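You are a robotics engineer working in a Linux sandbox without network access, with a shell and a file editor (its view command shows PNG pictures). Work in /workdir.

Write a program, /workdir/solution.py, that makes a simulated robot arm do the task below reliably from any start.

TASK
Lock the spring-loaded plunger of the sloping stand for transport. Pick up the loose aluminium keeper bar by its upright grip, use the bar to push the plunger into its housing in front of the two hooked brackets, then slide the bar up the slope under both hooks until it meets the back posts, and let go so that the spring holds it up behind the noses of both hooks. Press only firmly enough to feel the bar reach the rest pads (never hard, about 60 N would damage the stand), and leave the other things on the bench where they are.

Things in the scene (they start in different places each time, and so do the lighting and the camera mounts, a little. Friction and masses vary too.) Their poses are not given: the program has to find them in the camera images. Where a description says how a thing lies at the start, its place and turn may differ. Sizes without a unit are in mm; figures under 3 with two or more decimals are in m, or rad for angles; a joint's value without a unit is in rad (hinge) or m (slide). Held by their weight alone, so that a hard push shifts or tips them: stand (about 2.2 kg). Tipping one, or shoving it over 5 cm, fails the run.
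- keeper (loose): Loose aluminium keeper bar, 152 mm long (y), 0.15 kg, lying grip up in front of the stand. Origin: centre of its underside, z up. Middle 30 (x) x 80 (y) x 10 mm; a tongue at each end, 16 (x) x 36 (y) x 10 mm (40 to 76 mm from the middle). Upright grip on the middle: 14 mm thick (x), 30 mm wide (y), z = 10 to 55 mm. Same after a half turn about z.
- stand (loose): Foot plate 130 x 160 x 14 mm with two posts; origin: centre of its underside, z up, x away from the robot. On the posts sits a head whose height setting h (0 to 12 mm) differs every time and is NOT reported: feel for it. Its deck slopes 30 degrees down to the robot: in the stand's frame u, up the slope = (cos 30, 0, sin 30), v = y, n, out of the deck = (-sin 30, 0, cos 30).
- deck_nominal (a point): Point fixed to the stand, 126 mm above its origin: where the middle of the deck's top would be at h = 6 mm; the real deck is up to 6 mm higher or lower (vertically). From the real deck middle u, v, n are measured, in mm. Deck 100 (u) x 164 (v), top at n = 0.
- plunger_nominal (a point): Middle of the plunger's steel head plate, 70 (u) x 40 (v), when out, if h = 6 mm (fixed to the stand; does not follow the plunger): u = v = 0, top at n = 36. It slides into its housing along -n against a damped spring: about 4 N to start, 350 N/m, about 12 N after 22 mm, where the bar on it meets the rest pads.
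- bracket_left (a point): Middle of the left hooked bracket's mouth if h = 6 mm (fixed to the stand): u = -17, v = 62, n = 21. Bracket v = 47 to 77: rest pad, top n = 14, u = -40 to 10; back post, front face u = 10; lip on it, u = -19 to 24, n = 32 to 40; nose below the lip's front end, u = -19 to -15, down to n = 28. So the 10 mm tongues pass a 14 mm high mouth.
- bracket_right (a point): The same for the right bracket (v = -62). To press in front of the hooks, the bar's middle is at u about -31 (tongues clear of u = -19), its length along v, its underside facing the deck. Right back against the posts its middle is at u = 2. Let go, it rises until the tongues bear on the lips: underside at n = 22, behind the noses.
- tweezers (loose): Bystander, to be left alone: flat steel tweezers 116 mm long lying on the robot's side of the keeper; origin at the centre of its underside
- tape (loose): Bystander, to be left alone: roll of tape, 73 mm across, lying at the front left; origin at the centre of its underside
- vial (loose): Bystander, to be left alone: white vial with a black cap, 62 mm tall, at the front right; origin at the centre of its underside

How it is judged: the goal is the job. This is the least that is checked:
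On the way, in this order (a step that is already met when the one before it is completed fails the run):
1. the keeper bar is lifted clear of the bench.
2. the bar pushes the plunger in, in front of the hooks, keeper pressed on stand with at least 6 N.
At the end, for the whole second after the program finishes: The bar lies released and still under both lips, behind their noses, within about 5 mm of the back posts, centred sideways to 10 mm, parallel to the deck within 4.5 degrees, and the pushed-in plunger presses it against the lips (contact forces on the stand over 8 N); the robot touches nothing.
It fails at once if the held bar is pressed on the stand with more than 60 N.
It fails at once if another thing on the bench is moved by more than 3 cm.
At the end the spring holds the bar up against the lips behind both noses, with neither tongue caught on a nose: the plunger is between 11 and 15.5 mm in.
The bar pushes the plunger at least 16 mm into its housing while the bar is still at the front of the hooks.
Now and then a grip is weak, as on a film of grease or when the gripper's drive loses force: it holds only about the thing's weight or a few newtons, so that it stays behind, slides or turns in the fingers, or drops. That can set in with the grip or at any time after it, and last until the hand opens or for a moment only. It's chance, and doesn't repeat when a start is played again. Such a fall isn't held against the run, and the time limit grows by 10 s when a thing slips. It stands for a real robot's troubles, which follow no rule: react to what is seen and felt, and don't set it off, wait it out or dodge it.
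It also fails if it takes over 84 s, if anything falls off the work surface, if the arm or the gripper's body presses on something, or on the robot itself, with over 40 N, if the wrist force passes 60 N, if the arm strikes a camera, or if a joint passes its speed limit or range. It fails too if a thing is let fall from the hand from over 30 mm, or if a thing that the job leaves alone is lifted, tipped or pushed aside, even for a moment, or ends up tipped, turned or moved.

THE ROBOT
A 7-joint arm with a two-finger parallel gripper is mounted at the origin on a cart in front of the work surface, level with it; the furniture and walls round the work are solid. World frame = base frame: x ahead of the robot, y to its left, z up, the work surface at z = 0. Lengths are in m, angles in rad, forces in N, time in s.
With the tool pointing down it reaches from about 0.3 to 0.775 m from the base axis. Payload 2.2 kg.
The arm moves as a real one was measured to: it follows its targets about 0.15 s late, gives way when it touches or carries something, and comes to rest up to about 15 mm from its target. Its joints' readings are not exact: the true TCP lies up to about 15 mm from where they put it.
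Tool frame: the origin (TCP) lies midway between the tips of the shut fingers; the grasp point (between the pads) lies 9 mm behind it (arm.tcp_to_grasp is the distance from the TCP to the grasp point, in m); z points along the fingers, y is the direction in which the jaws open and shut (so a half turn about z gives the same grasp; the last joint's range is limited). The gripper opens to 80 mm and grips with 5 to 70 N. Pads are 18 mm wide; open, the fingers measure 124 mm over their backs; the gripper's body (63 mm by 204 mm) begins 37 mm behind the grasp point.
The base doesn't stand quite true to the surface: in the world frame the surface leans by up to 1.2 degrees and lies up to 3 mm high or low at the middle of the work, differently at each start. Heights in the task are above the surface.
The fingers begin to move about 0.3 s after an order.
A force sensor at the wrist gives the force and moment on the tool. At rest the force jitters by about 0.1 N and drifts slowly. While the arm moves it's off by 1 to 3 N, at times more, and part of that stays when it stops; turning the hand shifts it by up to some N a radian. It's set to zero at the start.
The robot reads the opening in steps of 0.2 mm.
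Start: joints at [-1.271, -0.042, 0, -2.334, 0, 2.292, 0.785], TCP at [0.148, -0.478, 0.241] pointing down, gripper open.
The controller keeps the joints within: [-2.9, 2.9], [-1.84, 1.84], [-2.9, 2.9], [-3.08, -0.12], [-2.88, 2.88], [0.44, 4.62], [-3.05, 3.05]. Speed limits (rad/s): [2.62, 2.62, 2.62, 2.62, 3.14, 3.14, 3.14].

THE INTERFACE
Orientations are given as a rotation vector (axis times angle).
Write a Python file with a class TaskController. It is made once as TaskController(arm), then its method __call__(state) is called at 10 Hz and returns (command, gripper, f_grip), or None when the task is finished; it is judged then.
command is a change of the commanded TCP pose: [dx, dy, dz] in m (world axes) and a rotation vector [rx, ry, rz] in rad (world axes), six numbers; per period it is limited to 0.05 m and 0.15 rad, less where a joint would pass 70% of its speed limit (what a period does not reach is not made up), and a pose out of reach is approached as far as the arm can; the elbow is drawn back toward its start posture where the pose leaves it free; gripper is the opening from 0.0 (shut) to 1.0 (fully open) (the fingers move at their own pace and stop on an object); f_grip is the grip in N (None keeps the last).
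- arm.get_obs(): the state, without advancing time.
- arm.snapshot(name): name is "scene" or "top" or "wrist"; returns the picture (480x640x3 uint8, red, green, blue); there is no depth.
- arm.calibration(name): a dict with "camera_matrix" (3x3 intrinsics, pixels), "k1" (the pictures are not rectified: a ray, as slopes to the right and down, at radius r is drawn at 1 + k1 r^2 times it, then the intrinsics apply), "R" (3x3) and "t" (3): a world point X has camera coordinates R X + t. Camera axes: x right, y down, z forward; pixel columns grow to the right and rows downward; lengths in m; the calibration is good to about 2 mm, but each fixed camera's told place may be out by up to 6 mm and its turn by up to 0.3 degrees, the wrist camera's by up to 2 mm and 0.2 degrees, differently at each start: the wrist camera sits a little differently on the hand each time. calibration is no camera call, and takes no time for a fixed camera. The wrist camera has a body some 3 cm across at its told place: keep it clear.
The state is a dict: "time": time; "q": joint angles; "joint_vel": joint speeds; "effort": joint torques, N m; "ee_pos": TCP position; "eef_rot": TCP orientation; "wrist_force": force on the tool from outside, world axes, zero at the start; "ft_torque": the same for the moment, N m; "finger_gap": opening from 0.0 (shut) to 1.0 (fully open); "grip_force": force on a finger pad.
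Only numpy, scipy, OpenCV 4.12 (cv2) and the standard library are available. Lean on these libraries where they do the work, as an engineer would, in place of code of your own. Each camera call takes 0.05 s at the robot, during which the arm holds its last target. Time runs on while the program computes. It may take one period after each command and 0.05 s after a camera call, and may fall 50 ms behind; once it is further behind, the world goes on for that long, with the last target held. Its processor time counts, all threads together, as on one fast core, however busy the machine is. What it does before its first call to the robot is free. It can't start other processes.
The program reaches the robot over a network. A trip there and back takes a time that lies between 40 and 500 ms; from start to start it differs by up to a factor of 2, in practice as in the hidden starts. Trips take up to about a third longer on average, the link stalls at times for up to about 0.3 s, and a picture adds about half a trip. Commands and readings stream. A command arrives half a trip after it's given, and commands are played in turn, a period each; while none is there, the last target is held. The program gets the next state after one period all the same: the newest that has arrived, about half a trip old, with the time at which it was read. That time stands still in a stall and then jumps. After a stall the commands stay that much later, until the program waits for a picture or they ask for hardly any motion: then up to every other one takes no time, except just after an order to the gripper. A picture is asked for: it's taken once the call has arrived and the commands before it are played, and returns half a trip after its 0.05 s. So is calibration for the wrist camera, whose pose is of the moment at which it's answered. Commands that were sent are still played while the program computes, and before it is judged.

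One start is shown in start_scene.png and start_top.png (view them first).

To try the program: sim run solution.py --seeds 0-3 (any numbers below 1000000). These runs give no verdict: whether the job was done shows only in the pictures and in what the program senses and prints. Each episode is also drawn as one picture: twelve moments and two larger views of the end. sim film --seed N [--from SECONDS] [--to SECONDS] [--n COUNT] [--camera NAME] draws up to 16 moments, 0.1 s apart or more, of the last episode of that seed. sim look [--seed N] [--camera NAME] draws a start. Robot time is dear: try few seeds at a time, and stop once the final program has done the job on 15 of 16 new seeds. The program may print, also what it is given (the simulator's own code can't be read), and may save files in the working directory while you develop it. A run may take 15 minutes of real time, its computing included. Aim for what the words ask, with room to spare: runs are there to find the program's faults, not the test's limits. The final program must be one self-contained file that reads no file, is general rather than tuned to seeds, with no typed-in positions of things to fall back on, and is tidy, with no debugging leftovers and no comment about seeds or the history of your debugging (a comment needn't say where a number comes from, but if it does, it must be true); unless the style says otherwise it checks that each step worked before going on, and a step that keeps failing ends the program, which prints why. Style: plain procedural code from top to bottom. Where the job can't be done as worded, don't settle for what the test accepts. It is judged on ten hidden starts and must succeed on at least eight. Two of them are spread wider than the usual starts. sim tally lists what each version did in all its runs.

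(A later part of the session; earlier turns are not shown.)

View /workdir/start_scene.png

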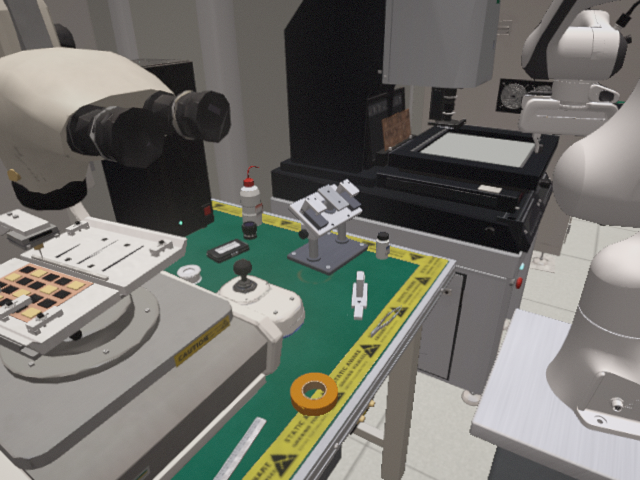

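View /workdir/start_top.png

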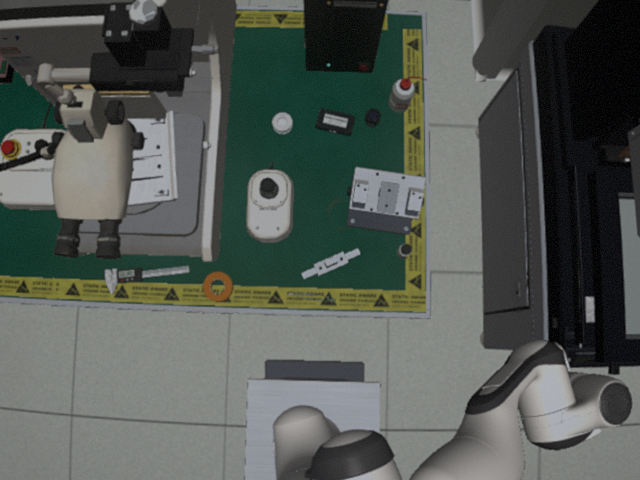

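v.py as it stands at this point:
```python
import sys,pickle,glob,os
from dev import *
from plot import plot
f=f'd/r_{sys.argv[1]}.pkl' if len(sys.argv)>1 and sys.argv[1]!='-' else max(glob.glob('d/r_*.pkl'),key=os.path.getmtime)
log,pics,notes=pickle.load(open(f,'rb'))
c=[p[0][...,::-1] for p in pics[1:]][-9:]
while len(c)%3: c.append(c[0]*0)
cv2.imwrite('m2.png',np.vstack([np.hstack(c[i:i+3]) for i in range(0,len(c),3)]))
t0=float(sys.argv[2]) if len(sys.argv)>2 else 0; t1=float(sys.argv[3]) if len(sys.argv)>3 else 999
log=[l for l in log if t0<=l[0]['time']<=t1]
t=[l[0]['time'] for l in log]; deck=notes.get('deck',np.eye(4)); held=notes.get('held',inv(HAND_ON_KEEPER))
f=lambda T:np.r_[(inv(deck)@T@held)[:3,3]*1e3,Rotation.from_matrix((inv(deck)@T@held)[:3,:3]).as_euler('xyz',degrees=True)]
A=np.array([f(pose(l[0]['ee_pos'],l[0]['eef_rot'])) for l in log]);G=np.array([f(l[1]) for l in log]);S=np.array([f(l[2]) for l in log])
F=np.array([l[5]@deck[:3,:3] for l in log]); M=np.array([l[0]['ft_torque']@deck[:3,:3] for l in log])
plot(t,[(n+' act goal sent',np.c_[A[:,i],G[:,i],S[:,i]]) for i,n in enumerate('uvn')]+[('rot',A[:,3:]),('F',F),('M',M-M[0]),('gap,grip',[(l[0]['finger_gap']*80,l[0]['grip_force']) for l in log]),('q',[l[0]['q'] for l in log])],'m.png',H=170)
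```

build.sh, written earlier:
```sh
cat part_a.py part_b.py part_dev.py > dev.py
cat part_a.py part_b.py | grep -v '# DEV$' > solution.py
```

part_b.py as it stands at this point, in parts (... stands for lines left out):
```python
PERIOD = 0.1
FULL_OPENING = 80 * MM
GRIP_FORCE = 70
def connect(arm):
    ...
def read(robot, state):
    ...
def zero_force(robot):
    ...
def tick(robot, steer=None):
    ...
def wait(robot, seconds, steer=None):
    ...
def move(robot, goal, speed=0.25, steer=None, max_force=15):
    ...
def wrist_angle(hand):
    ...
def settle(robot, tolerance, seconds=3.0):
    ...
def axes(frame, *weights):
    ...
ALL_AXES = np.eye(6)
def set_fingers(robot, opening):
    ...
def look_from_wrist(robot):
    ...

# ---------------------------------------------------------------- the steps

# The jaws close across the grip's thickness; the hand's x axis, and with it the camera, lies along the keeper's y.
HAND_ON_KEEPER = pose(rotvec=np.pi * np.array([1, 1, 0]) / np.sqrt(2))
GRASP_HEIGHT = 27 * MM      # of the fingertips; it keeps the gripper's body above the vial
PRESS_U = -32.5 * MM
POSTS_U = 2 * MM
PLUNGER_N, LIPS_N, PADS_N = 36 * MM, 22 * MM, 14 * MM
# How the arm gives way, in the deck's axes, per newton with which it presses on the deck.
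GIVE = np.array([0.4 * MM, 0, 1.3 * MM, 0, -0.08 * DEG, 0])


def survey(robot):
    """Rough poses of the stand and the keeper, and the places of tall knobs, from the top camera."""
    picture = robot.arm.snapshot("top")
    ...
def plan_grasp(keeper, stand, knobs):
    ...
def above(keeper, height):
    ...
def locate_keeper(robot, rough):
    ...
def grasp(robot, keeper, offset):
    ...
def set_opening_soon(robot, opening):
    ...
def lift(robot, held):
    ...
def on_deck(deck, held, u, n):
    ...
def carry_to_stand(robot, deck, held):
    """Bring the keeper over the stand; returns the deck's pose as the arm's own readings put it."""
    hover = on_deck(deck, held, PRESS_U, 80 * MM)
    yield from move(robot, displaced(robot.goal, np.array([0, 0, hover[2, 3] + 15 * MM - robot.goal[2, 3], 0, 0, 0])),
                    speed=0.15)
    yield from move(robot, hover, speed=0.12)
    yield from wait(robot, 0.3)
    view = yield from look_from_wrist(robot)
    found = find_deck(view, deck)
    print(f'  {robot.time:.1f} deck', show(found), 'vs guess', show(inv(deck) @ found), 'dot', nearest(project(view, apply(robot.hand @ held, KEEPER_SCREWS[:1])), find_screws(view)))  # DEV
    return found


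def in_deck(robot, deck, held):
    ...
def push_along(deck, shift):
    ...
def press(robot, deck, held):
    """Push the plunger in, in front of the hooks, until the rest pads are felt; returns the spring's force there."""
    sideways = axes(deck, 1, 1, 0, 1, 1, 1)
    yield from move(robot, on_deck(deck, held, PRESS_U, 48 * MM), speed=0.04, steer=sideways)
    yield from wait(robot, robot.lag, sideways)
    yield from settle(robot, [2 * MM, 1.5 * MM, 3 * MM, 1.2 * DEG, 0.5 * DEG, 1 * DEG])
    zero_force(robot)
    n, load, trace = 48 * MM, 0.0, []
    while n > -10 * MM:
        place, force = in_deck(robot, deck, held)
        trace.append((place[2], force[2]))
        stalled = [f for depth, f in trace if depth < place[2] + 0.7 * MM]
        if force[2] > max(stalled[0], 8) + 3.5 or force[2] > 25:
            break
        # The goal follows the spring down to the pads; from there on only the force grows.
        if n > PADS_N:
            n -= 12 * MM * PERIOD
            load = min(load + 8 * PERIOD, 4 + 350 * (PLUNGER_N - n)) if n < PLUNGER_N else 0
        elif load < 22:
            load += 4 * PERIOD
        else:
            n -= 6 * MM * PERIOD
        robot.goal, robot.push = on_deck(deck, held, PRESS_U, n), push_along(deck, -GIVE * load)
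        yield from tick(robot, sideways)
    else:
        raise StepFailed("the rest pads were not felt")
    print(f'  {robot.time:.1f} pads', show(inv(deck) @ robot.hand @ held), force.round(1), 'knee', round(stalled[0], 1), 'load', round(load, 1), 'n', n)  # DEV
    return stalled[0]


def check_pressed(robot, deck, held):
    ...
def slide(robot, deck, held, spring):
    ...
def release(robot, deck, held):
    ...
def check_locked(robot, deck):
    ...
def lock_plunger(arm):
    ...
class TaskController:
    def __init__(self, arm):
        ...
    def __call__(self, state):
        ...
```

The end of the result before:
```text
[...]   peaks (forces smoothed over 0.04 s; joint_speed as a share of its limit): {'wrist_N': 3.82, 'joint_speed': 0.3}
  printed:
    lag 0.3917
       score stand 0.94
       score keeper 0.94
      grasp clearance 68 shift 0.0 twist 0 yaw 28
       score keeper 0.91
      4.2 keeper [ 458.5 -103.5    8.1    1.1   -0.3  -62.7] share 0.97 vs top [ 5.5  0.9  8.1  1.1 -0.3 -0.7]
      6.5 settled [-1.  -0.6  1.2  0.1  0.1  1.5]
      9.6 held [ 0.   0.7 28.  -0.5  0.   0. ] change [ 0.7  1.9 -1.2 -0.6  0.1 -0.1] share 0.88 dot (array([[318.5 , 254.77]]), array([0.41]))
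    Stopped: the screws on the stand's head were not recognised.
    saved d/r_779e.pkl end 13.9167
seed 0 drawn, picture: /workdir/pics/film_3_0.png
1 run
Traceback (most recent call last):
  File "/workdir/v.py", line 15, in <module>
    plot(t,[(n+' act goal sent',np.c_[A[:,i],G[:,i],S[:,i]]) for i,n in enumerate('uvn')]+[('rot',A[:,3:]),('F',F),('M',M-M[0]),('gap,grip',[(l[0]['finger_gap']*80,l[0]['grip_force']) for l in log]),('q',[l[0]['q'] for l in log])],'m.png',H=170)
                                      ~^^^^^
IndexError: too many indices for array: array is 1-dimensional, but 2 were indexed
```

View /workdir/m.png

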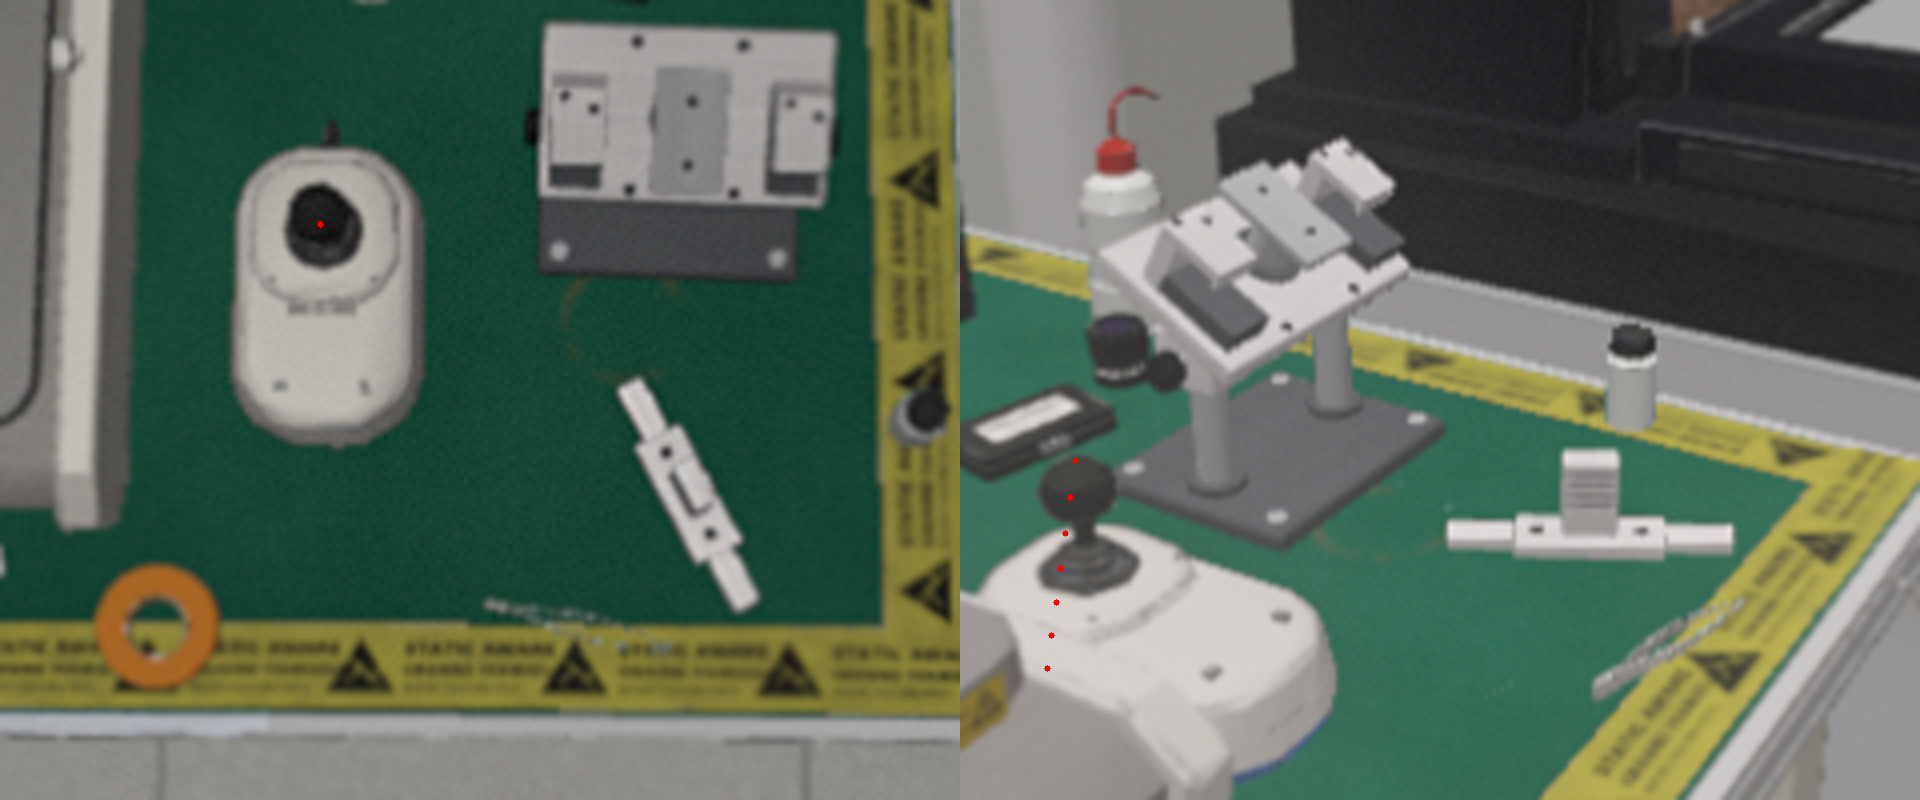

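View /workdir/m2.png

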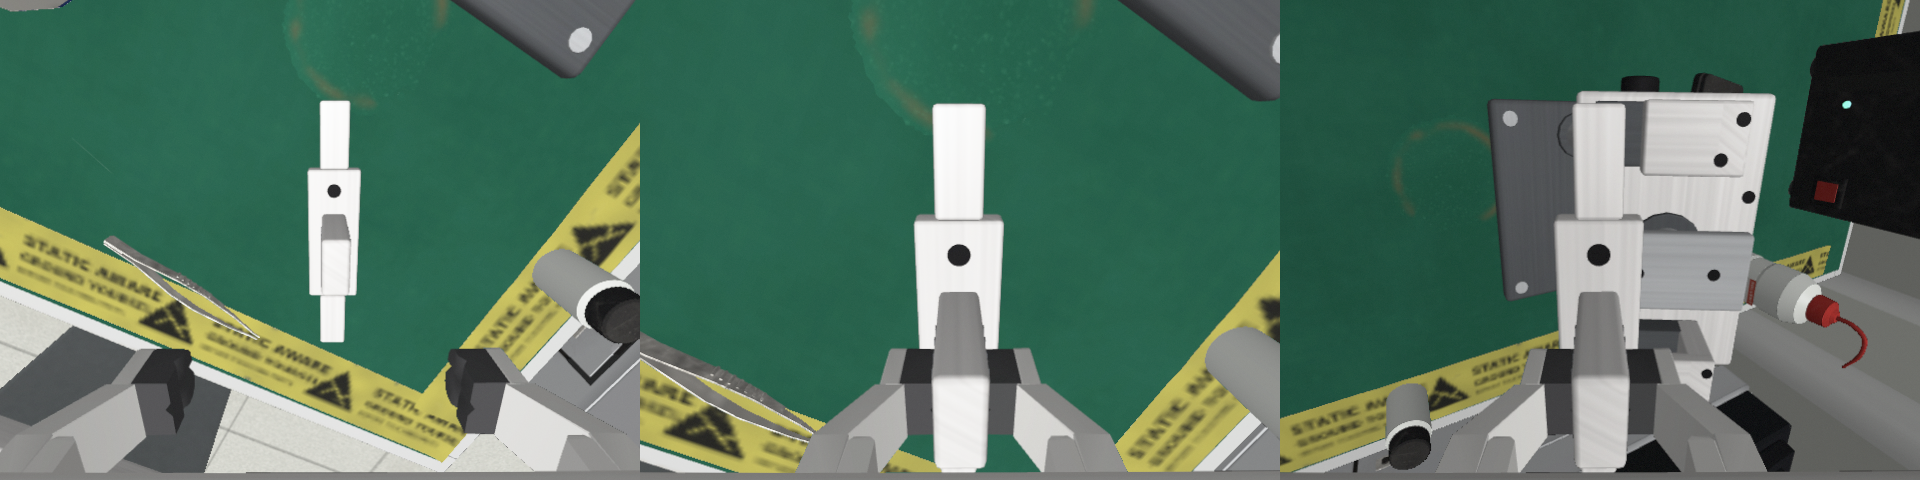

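```bash
cd /workdir; python3 - <<'E'
s=open('part_b.py').read()
s=s.replace("hover = on_deck(deck, held, PRESS_U, 80 * MM)","hover = deck @ pose(VIEW_PLACE) @ inv(held)")
s=s.replace("POSTS_U = 2 * MM\n","POSTS_U = 2 * MM\nVIEW_PLACE = np.array([-55, -45, 85]) * MM      # from here the held keeper hides few of the stand's screws\n")
s=s.replace("""    yield from move(robot, on_deck(deck, held, PRESS_U, 48 * MM), speed=0.04, steer=sideways)""","""    yield from move(robot, on_deck(deck, held, PRESS_U, 65 * MM), speed=0.05)
    yield from move(robot, on_deck(deck, held, PRESS_U, 48 * MM), speed=0.02, steer=sideways)""")
open('part_b.py','w').write(s)
E
sh build.sh; sim run dev.py --seeds 0; python3 v.py - 14
```

View /workdir/m.png

View /workdir/m2.png

```text
seed 0: ran (38.03 s, 0.42 s of it while the program computed)
  peaks (forces smoothed over 0.04 s; joint_speed as a share of its limit): {'wrist_N': 24.91, 'joint_speed': 0.4}
  printed:
    lag 0.3917
       score stand 0.94
       score keeper 0.94
      grasp clearance 68 shift 0.0 twist 0 yaw 28
       score keeper 0.91
      4.0 keeper [ 458.5 -103.6    8.     1.1   -0.4  -62.8] share 0.97 vs top [ 5.6  0.9  8.   1.1 -0.4 -0.8]
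      6.3 settled [-1.  -0.8  1.2  0.2  0.1  1.5]
      9.4 held [ 0.   0.8 28.  -0.5  0.   0. ] change [ 0.7  1.9 -1.  -0.7  0.1 -0.1] share 0.88 dot (array([[318.35, 255.05]]), array([0.58]))
       deck [ 0.12 42.74  0.16 42.55 55.44  0.09  0.05  0.08  0.14  0.12]
      13.8 deck [657.6 -92.1 141.5   0.4 -30.5  -2.4] vs guess [ 0.8  2.2  8.2  0.2 -0.5 -0.4] dot (array([[318.13, 254.84]]), array([0.78]))
      17.5 settled [-0.5 -1.4 -2.4  0.4 -0.5 -0.1]
      21.7 pads [-30.2  -0.   14.   -0.1  -0.5  -0.6] [-2.1  1.1 20.5] knee 15.6 load 17.2 n 0.01320000000000001
      22.6 REPORT deck change [-0.6  1.3 -0.5  0.2  0.1  0.1] screws [1 1 0 0 1 1 0 0]
         plunger dots at n 14.3 [[17.8, 0.2]]
         keeper dots [[-29.4, 27.0]]
         dot in hand (array([[318.11, 254.82]]), array([0.81])) force [-0.1  1.3 21.5]
      30.3 posts [ 9.8 -0.7 -9.3  0.2  0.2  0.3] [-3.4 -0.  22.5] u 0.022299999999999976
      32.8 lips [ 9.4 -1.  12.3 -0.2 -0.4  0.3] [ 1.3 -0.   2.9]
      36.6 REPORT deck change [ 0. -0.  0.  0.  0.  0.] screws [0 0 0 0 0 0 0 0]
         plunger dots at n 22.3 [[20.6, 1.4]]
         keeper dots [[-2.0, 31.7]]
    saved d/r_e5d9.pkl end 36.6167
seed 0 drawn, picture: /workdir/pics/film_4_0.png
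1 run
```

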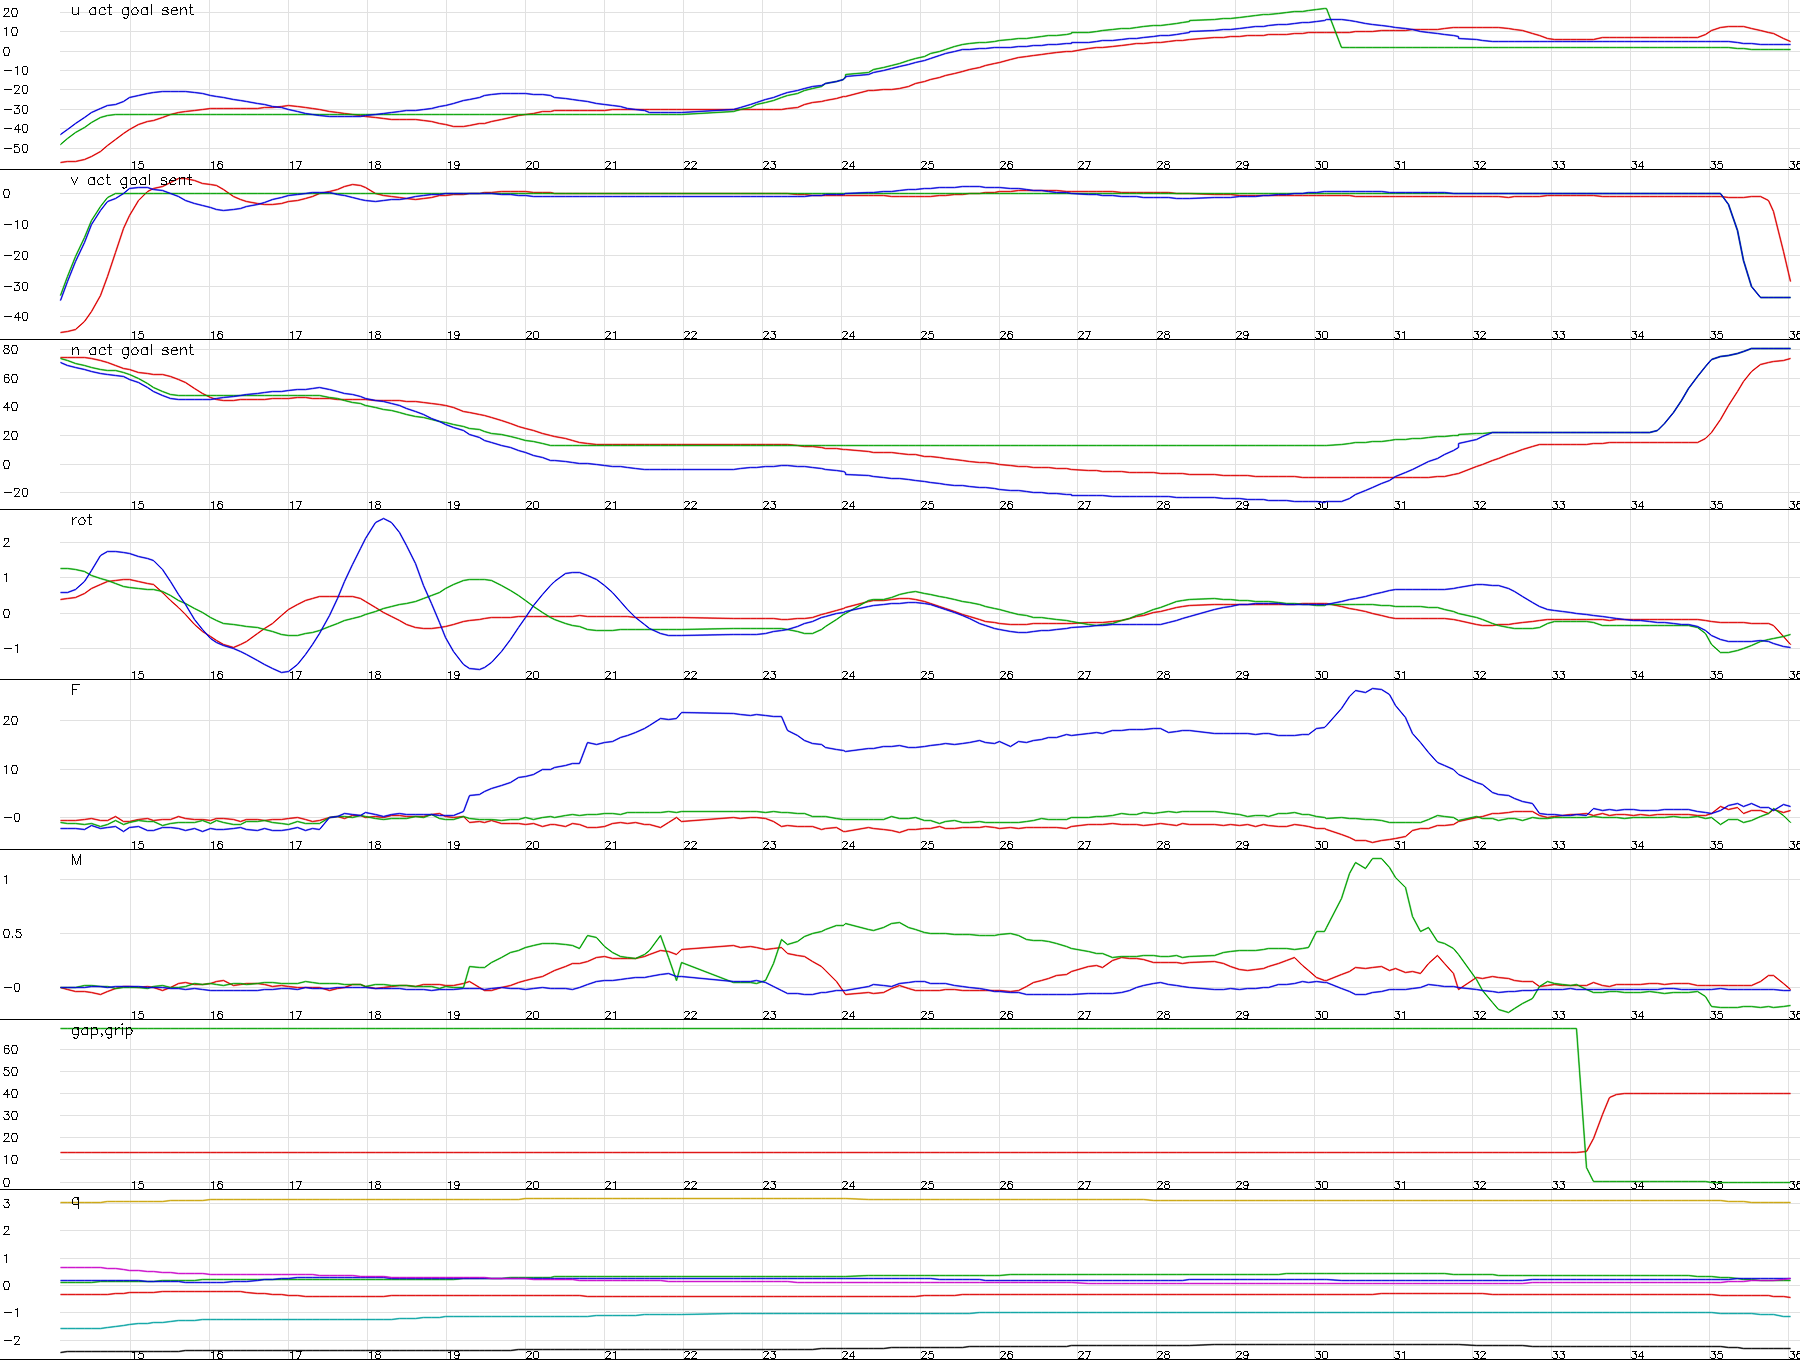

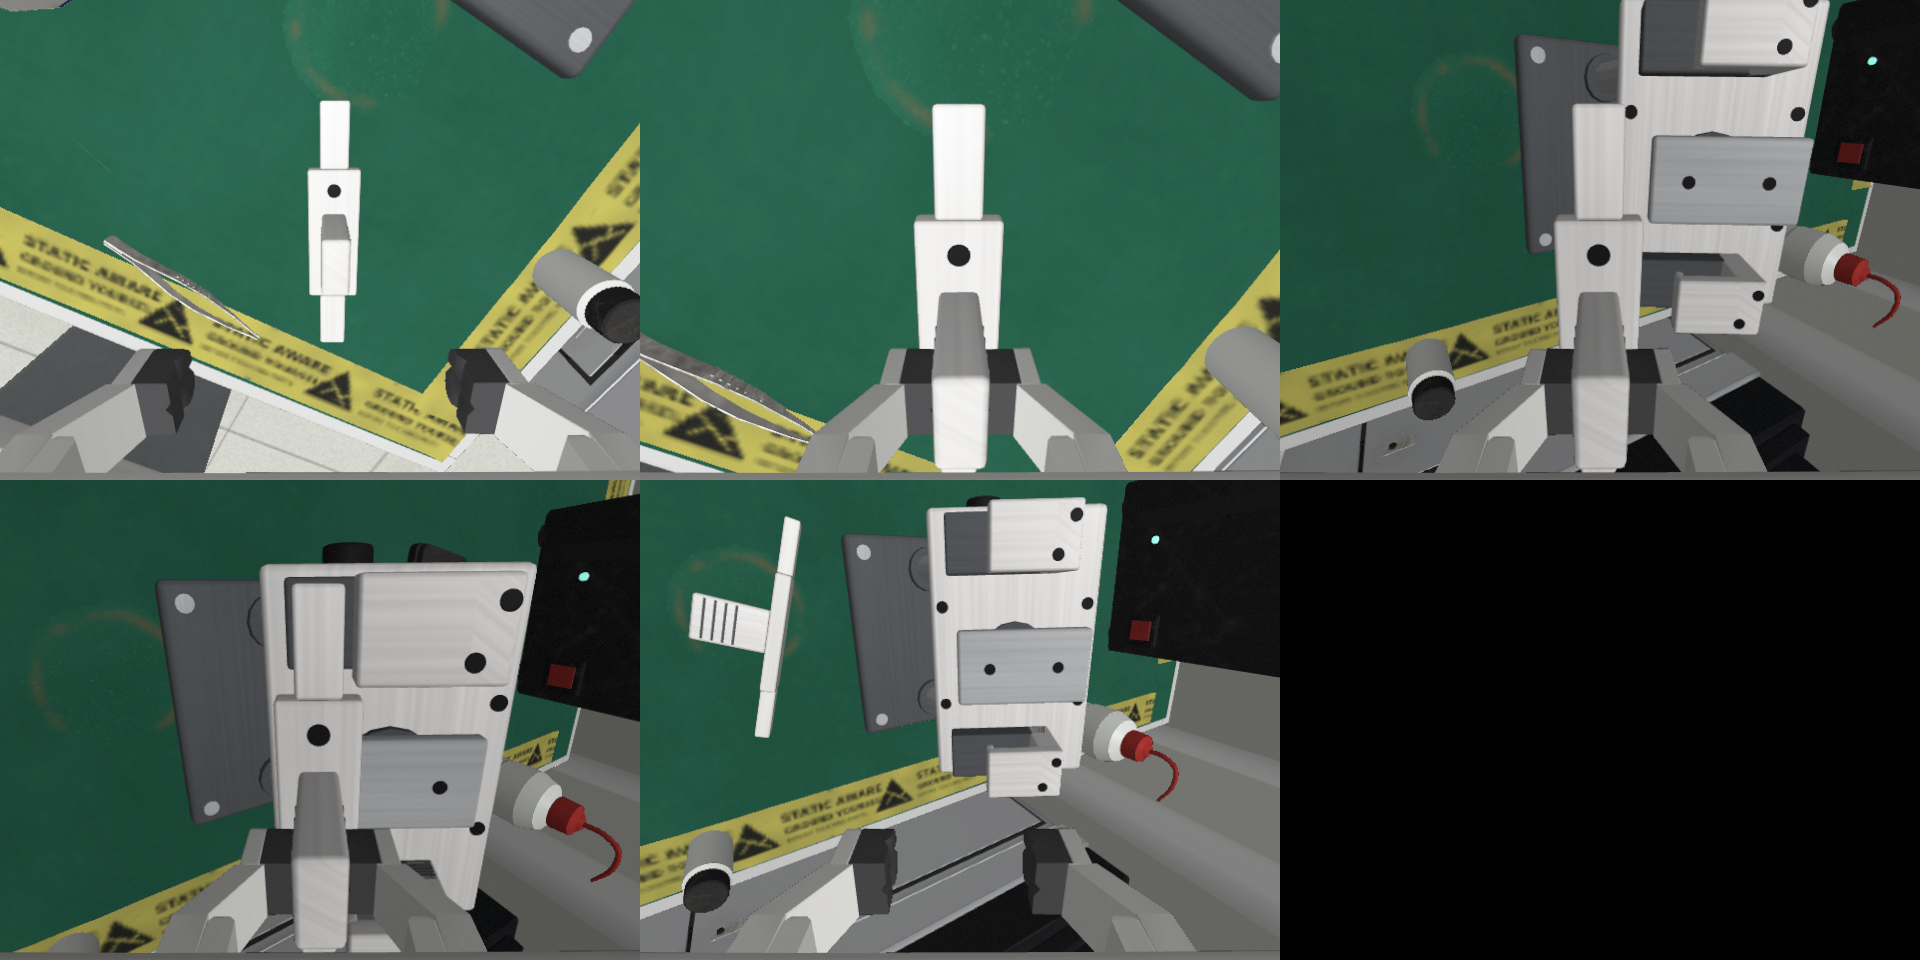

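```bash
cd /workdir; sim film --seed 0 --from 22 --to 35 --n 12 --camera scene; cat > t3.py <<'E'
from dev import *
log,pics,notes=pickle.load(open('d/r_e5d9.pkl','rb'))
v=make_view(*pics[-1][:2]); d=find_deck(v,notes['deck']); print(show(d),show(notes['deck']))
for l in log:
    s=l[0]
    if 18<s['time']<33: print(round(s['time'],2),show(inv(notes['deck'])@pose(s['ee_pos'],s['eef_rot'])@notes['held']),l[5]@notes['deck'][:3,:3],s['wrist_force'],s['ft_torque']@notes['deck'][:3,:3])
E
python3 t3.py | awk 'NR<3||NR%2'
```

```text
picture: /workdir/pics/part_0_0.png
   deck [ 0.04 38.21  0.01  0.04  0.02  0.07  0.02  0.02  0.06  0.04]
[703.5 -94.1 141.2   0.4 -30.5  -1.6] [657.6 -92.1 141.5   0.4 -30.5  -2.4]
18.11 [-34.4   0.1  44.7   0.2   0.1   2.6] [ 0.19 -0.11  0.57] [-0.72 -1.77 -2.18] [-0.11  1.03  0.05]
18.31 [-35.1  -0.8  44.3  -0.1   0.2   2.6] [ 0.44 -0.23  0.59] [-0.51 -1.9  -2.04] [-0.09  1.02  0.05]
18.5 [-35.2  -1.6  44.   -0.3   0.3   1.9] [ 0.32 -0.23  0.75] [-0.7  -1.89 -1.97] [-0.09  1.02  0.04]
18.72 [-35.9  -1.7  43.2  -0.4   0.4   0.8] [ 0.32 -0.    0.68] [-0.66 -1.66 -2.02] [-0.08  1.02  0.04]
18.91 [-37.3  -0.7  41.7  -0.4   0.6  -0.3] [ 0.78 -0.21  0.4 ] [-0.13 -1.89 -2.03] [-0.08  1.    0.04]
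19.09 [-38.7  -0.4  39.5  -0.3   0.8  -1.1] [-0.01 -0.38  0.52] [-0.87 -2.03 -2.33] [-0.08  1.01  0.03]
19.3 [-38.4  -0.1  35.8  -0.2   1.   -1.5] [-0.97 -0.09  4.5 ] [-3.71 -1.65  0.61] [-0.05  1.2   0.05]
19.48 [-37.1   0.3  34.1  -0.1   0.9  -1.5] [-0.89 -0.47  5.42] [-4.12 -2.01  1.44] [-0.13  1.19  0.03]
19.7 [-35.3   0.7  30.6  -0.1   0.8  -1.1] [-1.12 -0.48  6.73] [-4.99 -2.    2.45] [-0.1   1.28  0.05]
19.92 [-33.4   0.6  26.6  -0.1   0.5  -0.4] [-1.24 -0.4   8.37] [-5.92 -1.89  3.8 ] [-0.05  1.35  0.04]
20.11 [-32.    0.5  23.3  -0.1   0.2   0.2] [-1.16 -0.36  8.91] [-6.13 -1.85  4.31] [-0.02  1.4   0.05]
20.32 [-30.9   0.2  20.4  -0.1  -0.1   0.8] [-1.41  0.3   9.92] [-6.83 -1.16  5.05] [0.04 1.42 0.04]
20.51 [-30.7   0.1  17.7  -0.1  -0.3   1.1] [-1.72  0.4  10.84] [-7.56 -1.05  5.69] [0.09 1.4  0.05]
20.68 [-30.7   0.1  15.3  -0.1  -0.4   1.1] [-1.31  0.51 11.26] [-7.41 -0.94  6.27] [0.12 1.37 0.05]
20.9 [-30.4   0.1  14.1  -0.1  -0.5   1. ] [-1.93  0.76 15.02] [-9.85 -0.61  9.18] [0.17 1.47 0.11]
21.1 [-30.4   0.   14.1  -0.1  -0.5   0.6] [-1.16  0.8  15.8 ] [-9.57 -0.59 10.25] [0.17 1.33 0.12]
21.3 [-30.3   0.   14.   -0.1  -0.5   0.1] [-1.18  1.09 16.89] [-10.14  -0.28  11.18] [0.16 1.28 0.13]
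21.51 [-30.3  -0.   14.   -0.1  -0.5  -0.3] [-1.41  1.09 18.42] [-11.11  -0.26  12.38] [0.19 1.31 0.15]
21.71 [-30.2  -0.   14.   -0.1  -0.5  -0.6] [-2.07  1.09 20.49] [-12.73  -0.2   13.82] [0.24 1.49 0.18]
21.92 [-30.2  -0.   13.9  -0.1  -0.4  -0.6] [ 0.07  1.05 20.34] [-10.82  -0.32  14.79] [0.21 1.07 0.16]
22.63 [-30.1  -0.1  13.7  -0.1  -0.4  -0.6] [-0.06  1.27 21.5 ] [-11.51  -0.08  15.72] [0.28 1.05 0.11]
22.85 [-30.2  -0.1  13.7  -0.1  -0.4  -0.6] [ 0.07  1.32 21.13] [-11.21  -0.04  15.46] [0.27 1.05 0.11]
23.04 [-30.1  -0.1  13.7  -0.1  -0.4  -0.6] [-0.07  1.14 21.  ] [-11.26  -0.22  15.28] [0.25 1.07 0.1 ]
23.24 [-30.   -0.1  13.8  -0.2  -0.4  -0.5] [-1.87  1.11 20.76] [-12.7   -0.19  14.16] [0.26 1.45 0.02]
23.44 [-28.8  -0.2  13.2  -0.2  -0.5  -0.4] [-1.82  0.93 17.03] [-10.77  -0.42  10.98] [0.19 1.44 0.  ]
23.63 [-26.7  -0.5  12.   -0.1  -0.6  -0.2] [-1.9   0.31 15.25] [-9.96 -1.06  9.4 ] [ 0.14  1.51 -0.01]
23.81 [-25.3  -0.6  11.3  -0.   -0.4  -0.1] [-2.12  0.21 14.4 ] [-9.72 -1.16  8.55] [0.05 1.54 0.01]
24.03 [-23.6  -0.6  10.3   0.1  -0.    0. ] [-2.81 -0.45 13.87] [-10.07  -1.8    7.74] [-0.14  1.58  0.03]
24.06 [-23.3  -0.6  10.2   0.2  -0.    0. ] [-2.86 -0.45 13.58] [-9.97 -1.81  7.47] [-0.17  1.6   0.03]
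24.41 [-20.2  -0.7   8.4   0.4   0.4   0.2] [-2.13 -0.33 14.35] [-9.72 -1.7   8.5 ] [-0.16  1.53  0.08]
24.64 [-19.7  -0.8   8.1   0.4   0.4   0.3] [-2.63  0.18 14.67] [-10.3   -1.18   8.53] [-0.12  1.6   0.06]
24.85 [-18.   -0.9   7.1   0.4   0.6   0.3] [-2.42 -0.14 14.52] [-10.05  -1.5    8.5 ] [-0.11  1.57  0.11]
25.05 [-15.5  -0.8   5.7   0.3   0.6   0.3] [-2.17 -0.47 14.7 ] [-9.94 -1.84  8.78] [-0.13  1.52  0.11]
25.24 [-13.4  -0.7   4.4   0.2   0.5   0.2] [-1.9  -1.15 15.12] [-9.95 -2.53  9.28] [-0.13  1.51  0.09]
25.43 [-11.5  -0.4   3.3   0.1   0.4   0. ] [-2.14 -0.56 15.15] [-10.15  -1.92   9.18] [-0.12  1.5   0.07]
25.62 [-9.6 -0.1  2.2 -0.1  0.3 -0.2] [-2.11 -1.07 15.43] [-10.28  -2.43   9.44] [-0.13  1.49  0.06]
25.83 [-7.5  0.3  1.  -0.2  0.2 -0.3] [-1.85 -1.   15.53] [-10.11  -2.37   9.65] [-0.13  1.49  0.03]
26.01 [-5.8  0.6  0.  -0.3  0.1 -0.5] [-2.12 -0.97 15.71] [-10.43  -2.32   9.67] [-0.13  1.5   0.02]
26.24 [-3.4  0.9 -1.3 -0.3 -0.  -0.5] [-2.28 -0.92 15.61] [-10.51  -2.27   9.51] [-0.13  1.48  0.  ]
26.44 [-2.1  0.9 -2.2 -0.3 -0.1 -0.5] [-1.94 -0.64 15.86] [-10.34  -2.     9.9 ] [-0.05  1.44 -0.01]
26.62 [-1.4  0.9 -2.6 -0.3 -0.1 -0.5] [-2.07 -0.39 16.42] [-10.72  -1.73  10.31] [-0.02  1.43 -0.01]
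26.85 [-0.3  0.8 -3.2 -0.3 -0.2 -0.4] [-2.14 -0.27 17.1 ] [-11.13  -1.6   10.86] [ 0.02  1.39 -0.01]
26.92 [ 0.   0.8 -3.5 -0.3 -0.2 -0.4] [-1.78 -0.04 16.95] [-10.73  -1.39  10.92] [ 0.04  1.37 -0.01]
27.23 [ 1.8  0.7 -4.5 -0.3 -0.3 -0.3] [-1.5   0.33 17.47] [-10.73  -1.03  11.52] [ 0.1   1.32 -0.  ]
27.43 [ 2.7  0.6 -5.1 -0.2 -0.3 -0.3] [-1.12  0.44 17.93] [-10.64  -0.92  12.1 ] [0.15 1.29 0.  ]
27.65 [ 3.4  0.5 -5.5 -0.1 -0.1 -0.3] [-1.45  0.73 18.13] [-11.01  -0.62  12.11] [0.17 1.3  0.03]
27.83 [ 4.   0.4 -5.9 -0.  -0.  -0.3] [-1.62  1.05 18.24] [-11.2   -0.29  12.12] [0.15 1.3  0.07]
28.04 [ 4.7  0.3 -6.3  0.1  0.2 -0.3] [-1.17  0.97 18.31] [-10.85  -0.38  12.41] [0.13 1.29 0.1 ]
28.24 [ 5.3  0.2 -6.6  0.2  0.3 -0.2] [-1.65  1.09 17.77] [-10.99  -0.26  11.7 ] [0.13 1.3  0.07]
28.42 [ 5.9  0.  -6.9  0.2  0.4 -0.1] [-1.33  1.21 18.06] [-10.86  -0.14  12.12] [0.13 1.29 0.06]
28.42 [ 5.9  0.  -6.9  0.2  0.4 -0.1] [-1.33  1.21 18.06] [-10.86  -0.14  12.12] [0.13 1.29 0.06]
28.84 [ 7.2 -0.4 -7.7  0.2  0.4  0.2] [-1.55  0.98 17.26] [-10.64  -0.38  11.31] [0.12 1.33 0.04]
29.05 [ 7.7 -0.5 -8.   0.2  0.4  0.2] [-1.5   0.64 17.4 ] [-10.69  -0.72  11.46] [0.07 1.35 0.04]
29.25 [ 8.1 -0.6 -8.2  0.3  0.3  0.3] [-1.73  0.44 17.21] [-10.8   -0.91  11.18] [0.06 1.35 0.05]
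29.41 [ 8.4 -0.6 -8.4  0.3  0.3  0.3] [-1.55  0.33 17.31] [-10.7   -1.03  11.35] [0.09 1.36 0.06]
29.64 [ 8.9 -0.7 -8.7  0.3  0.3  0.3] [-1.78  0.86 16.91] [-10.68  -0.49  10.89] [0.15 1.37 0.09]
29.84 [ 9.3 -0.7 -8.9  0.3  0.3  0.3] [-1.62  0.6  17.12] [-10.65  -0.76  11.16] [0.1  1.37 0.11]
30.02 [ 9.8 -0.7 -9.2  0.3  0.2  0.3] [-2.19  0.25 18.37] [-11.79  -1.07  11.93] [-0.01  1.53  0.11]
30.15 [ 9.8 -0.7 -9.2  0.3  0.2  0.3] [-2.44 -0.12 19.07] [-12.38  -1.42  12.41] [-0.04  1.57  0.1 ]
30.44 [ 9.9 -0.7 -9.3  0.1  0.2  0.4] [-4.18 -0.17 24.89] [-16.83  -1.32  16.54] [0.05 2.06 0.01]
30.64 [10.  -0.8 -9.4  0.   0.3  0.5] [-4.7  -0.33 25.77] [-17.73  -1.45  17.03] [ 0.07  2.11 -0.01]
30.84 [10.5 -0.9 -9.4 -0.1  0.2  0.6] [-4.76 -0.51 26.41] [-18.12  -1.62  17.55] [0.09 2.2  0.02]
31.02 [10.9 -0.9 -9.3 -0.1  0.2  0.7] [-4.21 -0.91 23.2 ] [-16.03  -2.08  15.07] [0.07 2.03 0.04]
31.24 [10.9 -0.9 -9.3 -0.1  0.2  0.7] [-2.67 -0.89 17.42] [-11.77  -2.2   10.87] [0.05 1.66 0.04]
31.44 [11.1 -0.9 -9.1 -0.1  0.2  0.7] [-2.19 -0.32 13.51] [-9.35 -1.71  7.75] [0.12 1.56 0.09]
31.64 [11.8 -0.9 -8.5 -0.2  0.1  0.7] [-1.7   0.23 10.77] [-7.51 -1.21  5.64] [0.12 1.42 0.07]
31.82 [12.1 -0.9 -6.2 -0.2  0.   0.7] [-0.7  -0.64  8.98] [-5.78 -2.14  4.61] [-0.12  1.31  0.05]
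32.04 [12.1 -1.  -1.6 -0.3 -0.1  0.8] [0.09 0.16 7.26] [-4.19 -1.4   3.52] [-0.01  1.08  0.03]
32.25 [12.1 -1.1  2.7 -0.3 -0.3  0.8] [ 0.83 -0.1   5.28] [-2.55 -1.71  2.19] [-0.    0.86  0.01]
32.45 [11.9 -1.1  6.7 -0.3 -0.4  0.7] [ 1.17 -0.09  4.47] [-1.86 -1.73  1.67] [-0.02  0.78  0.02]
32.63 [10.5 -1.  10.1 -0.3 -0.4  0.5] [ 1.38 -0.55  3.35] [-1.12 -2.21  0.81] [-0.04  0.86  0.03]
32.84 [ 8.3 -0.9 13.8 -0.2 -0.4  0.2] [ 0.41 -0.25  0.9 ] [-0.7  -1.91 -1.79] [-0.09  1.02  0.04]
```

View /workdir/pics/part_0_0.png

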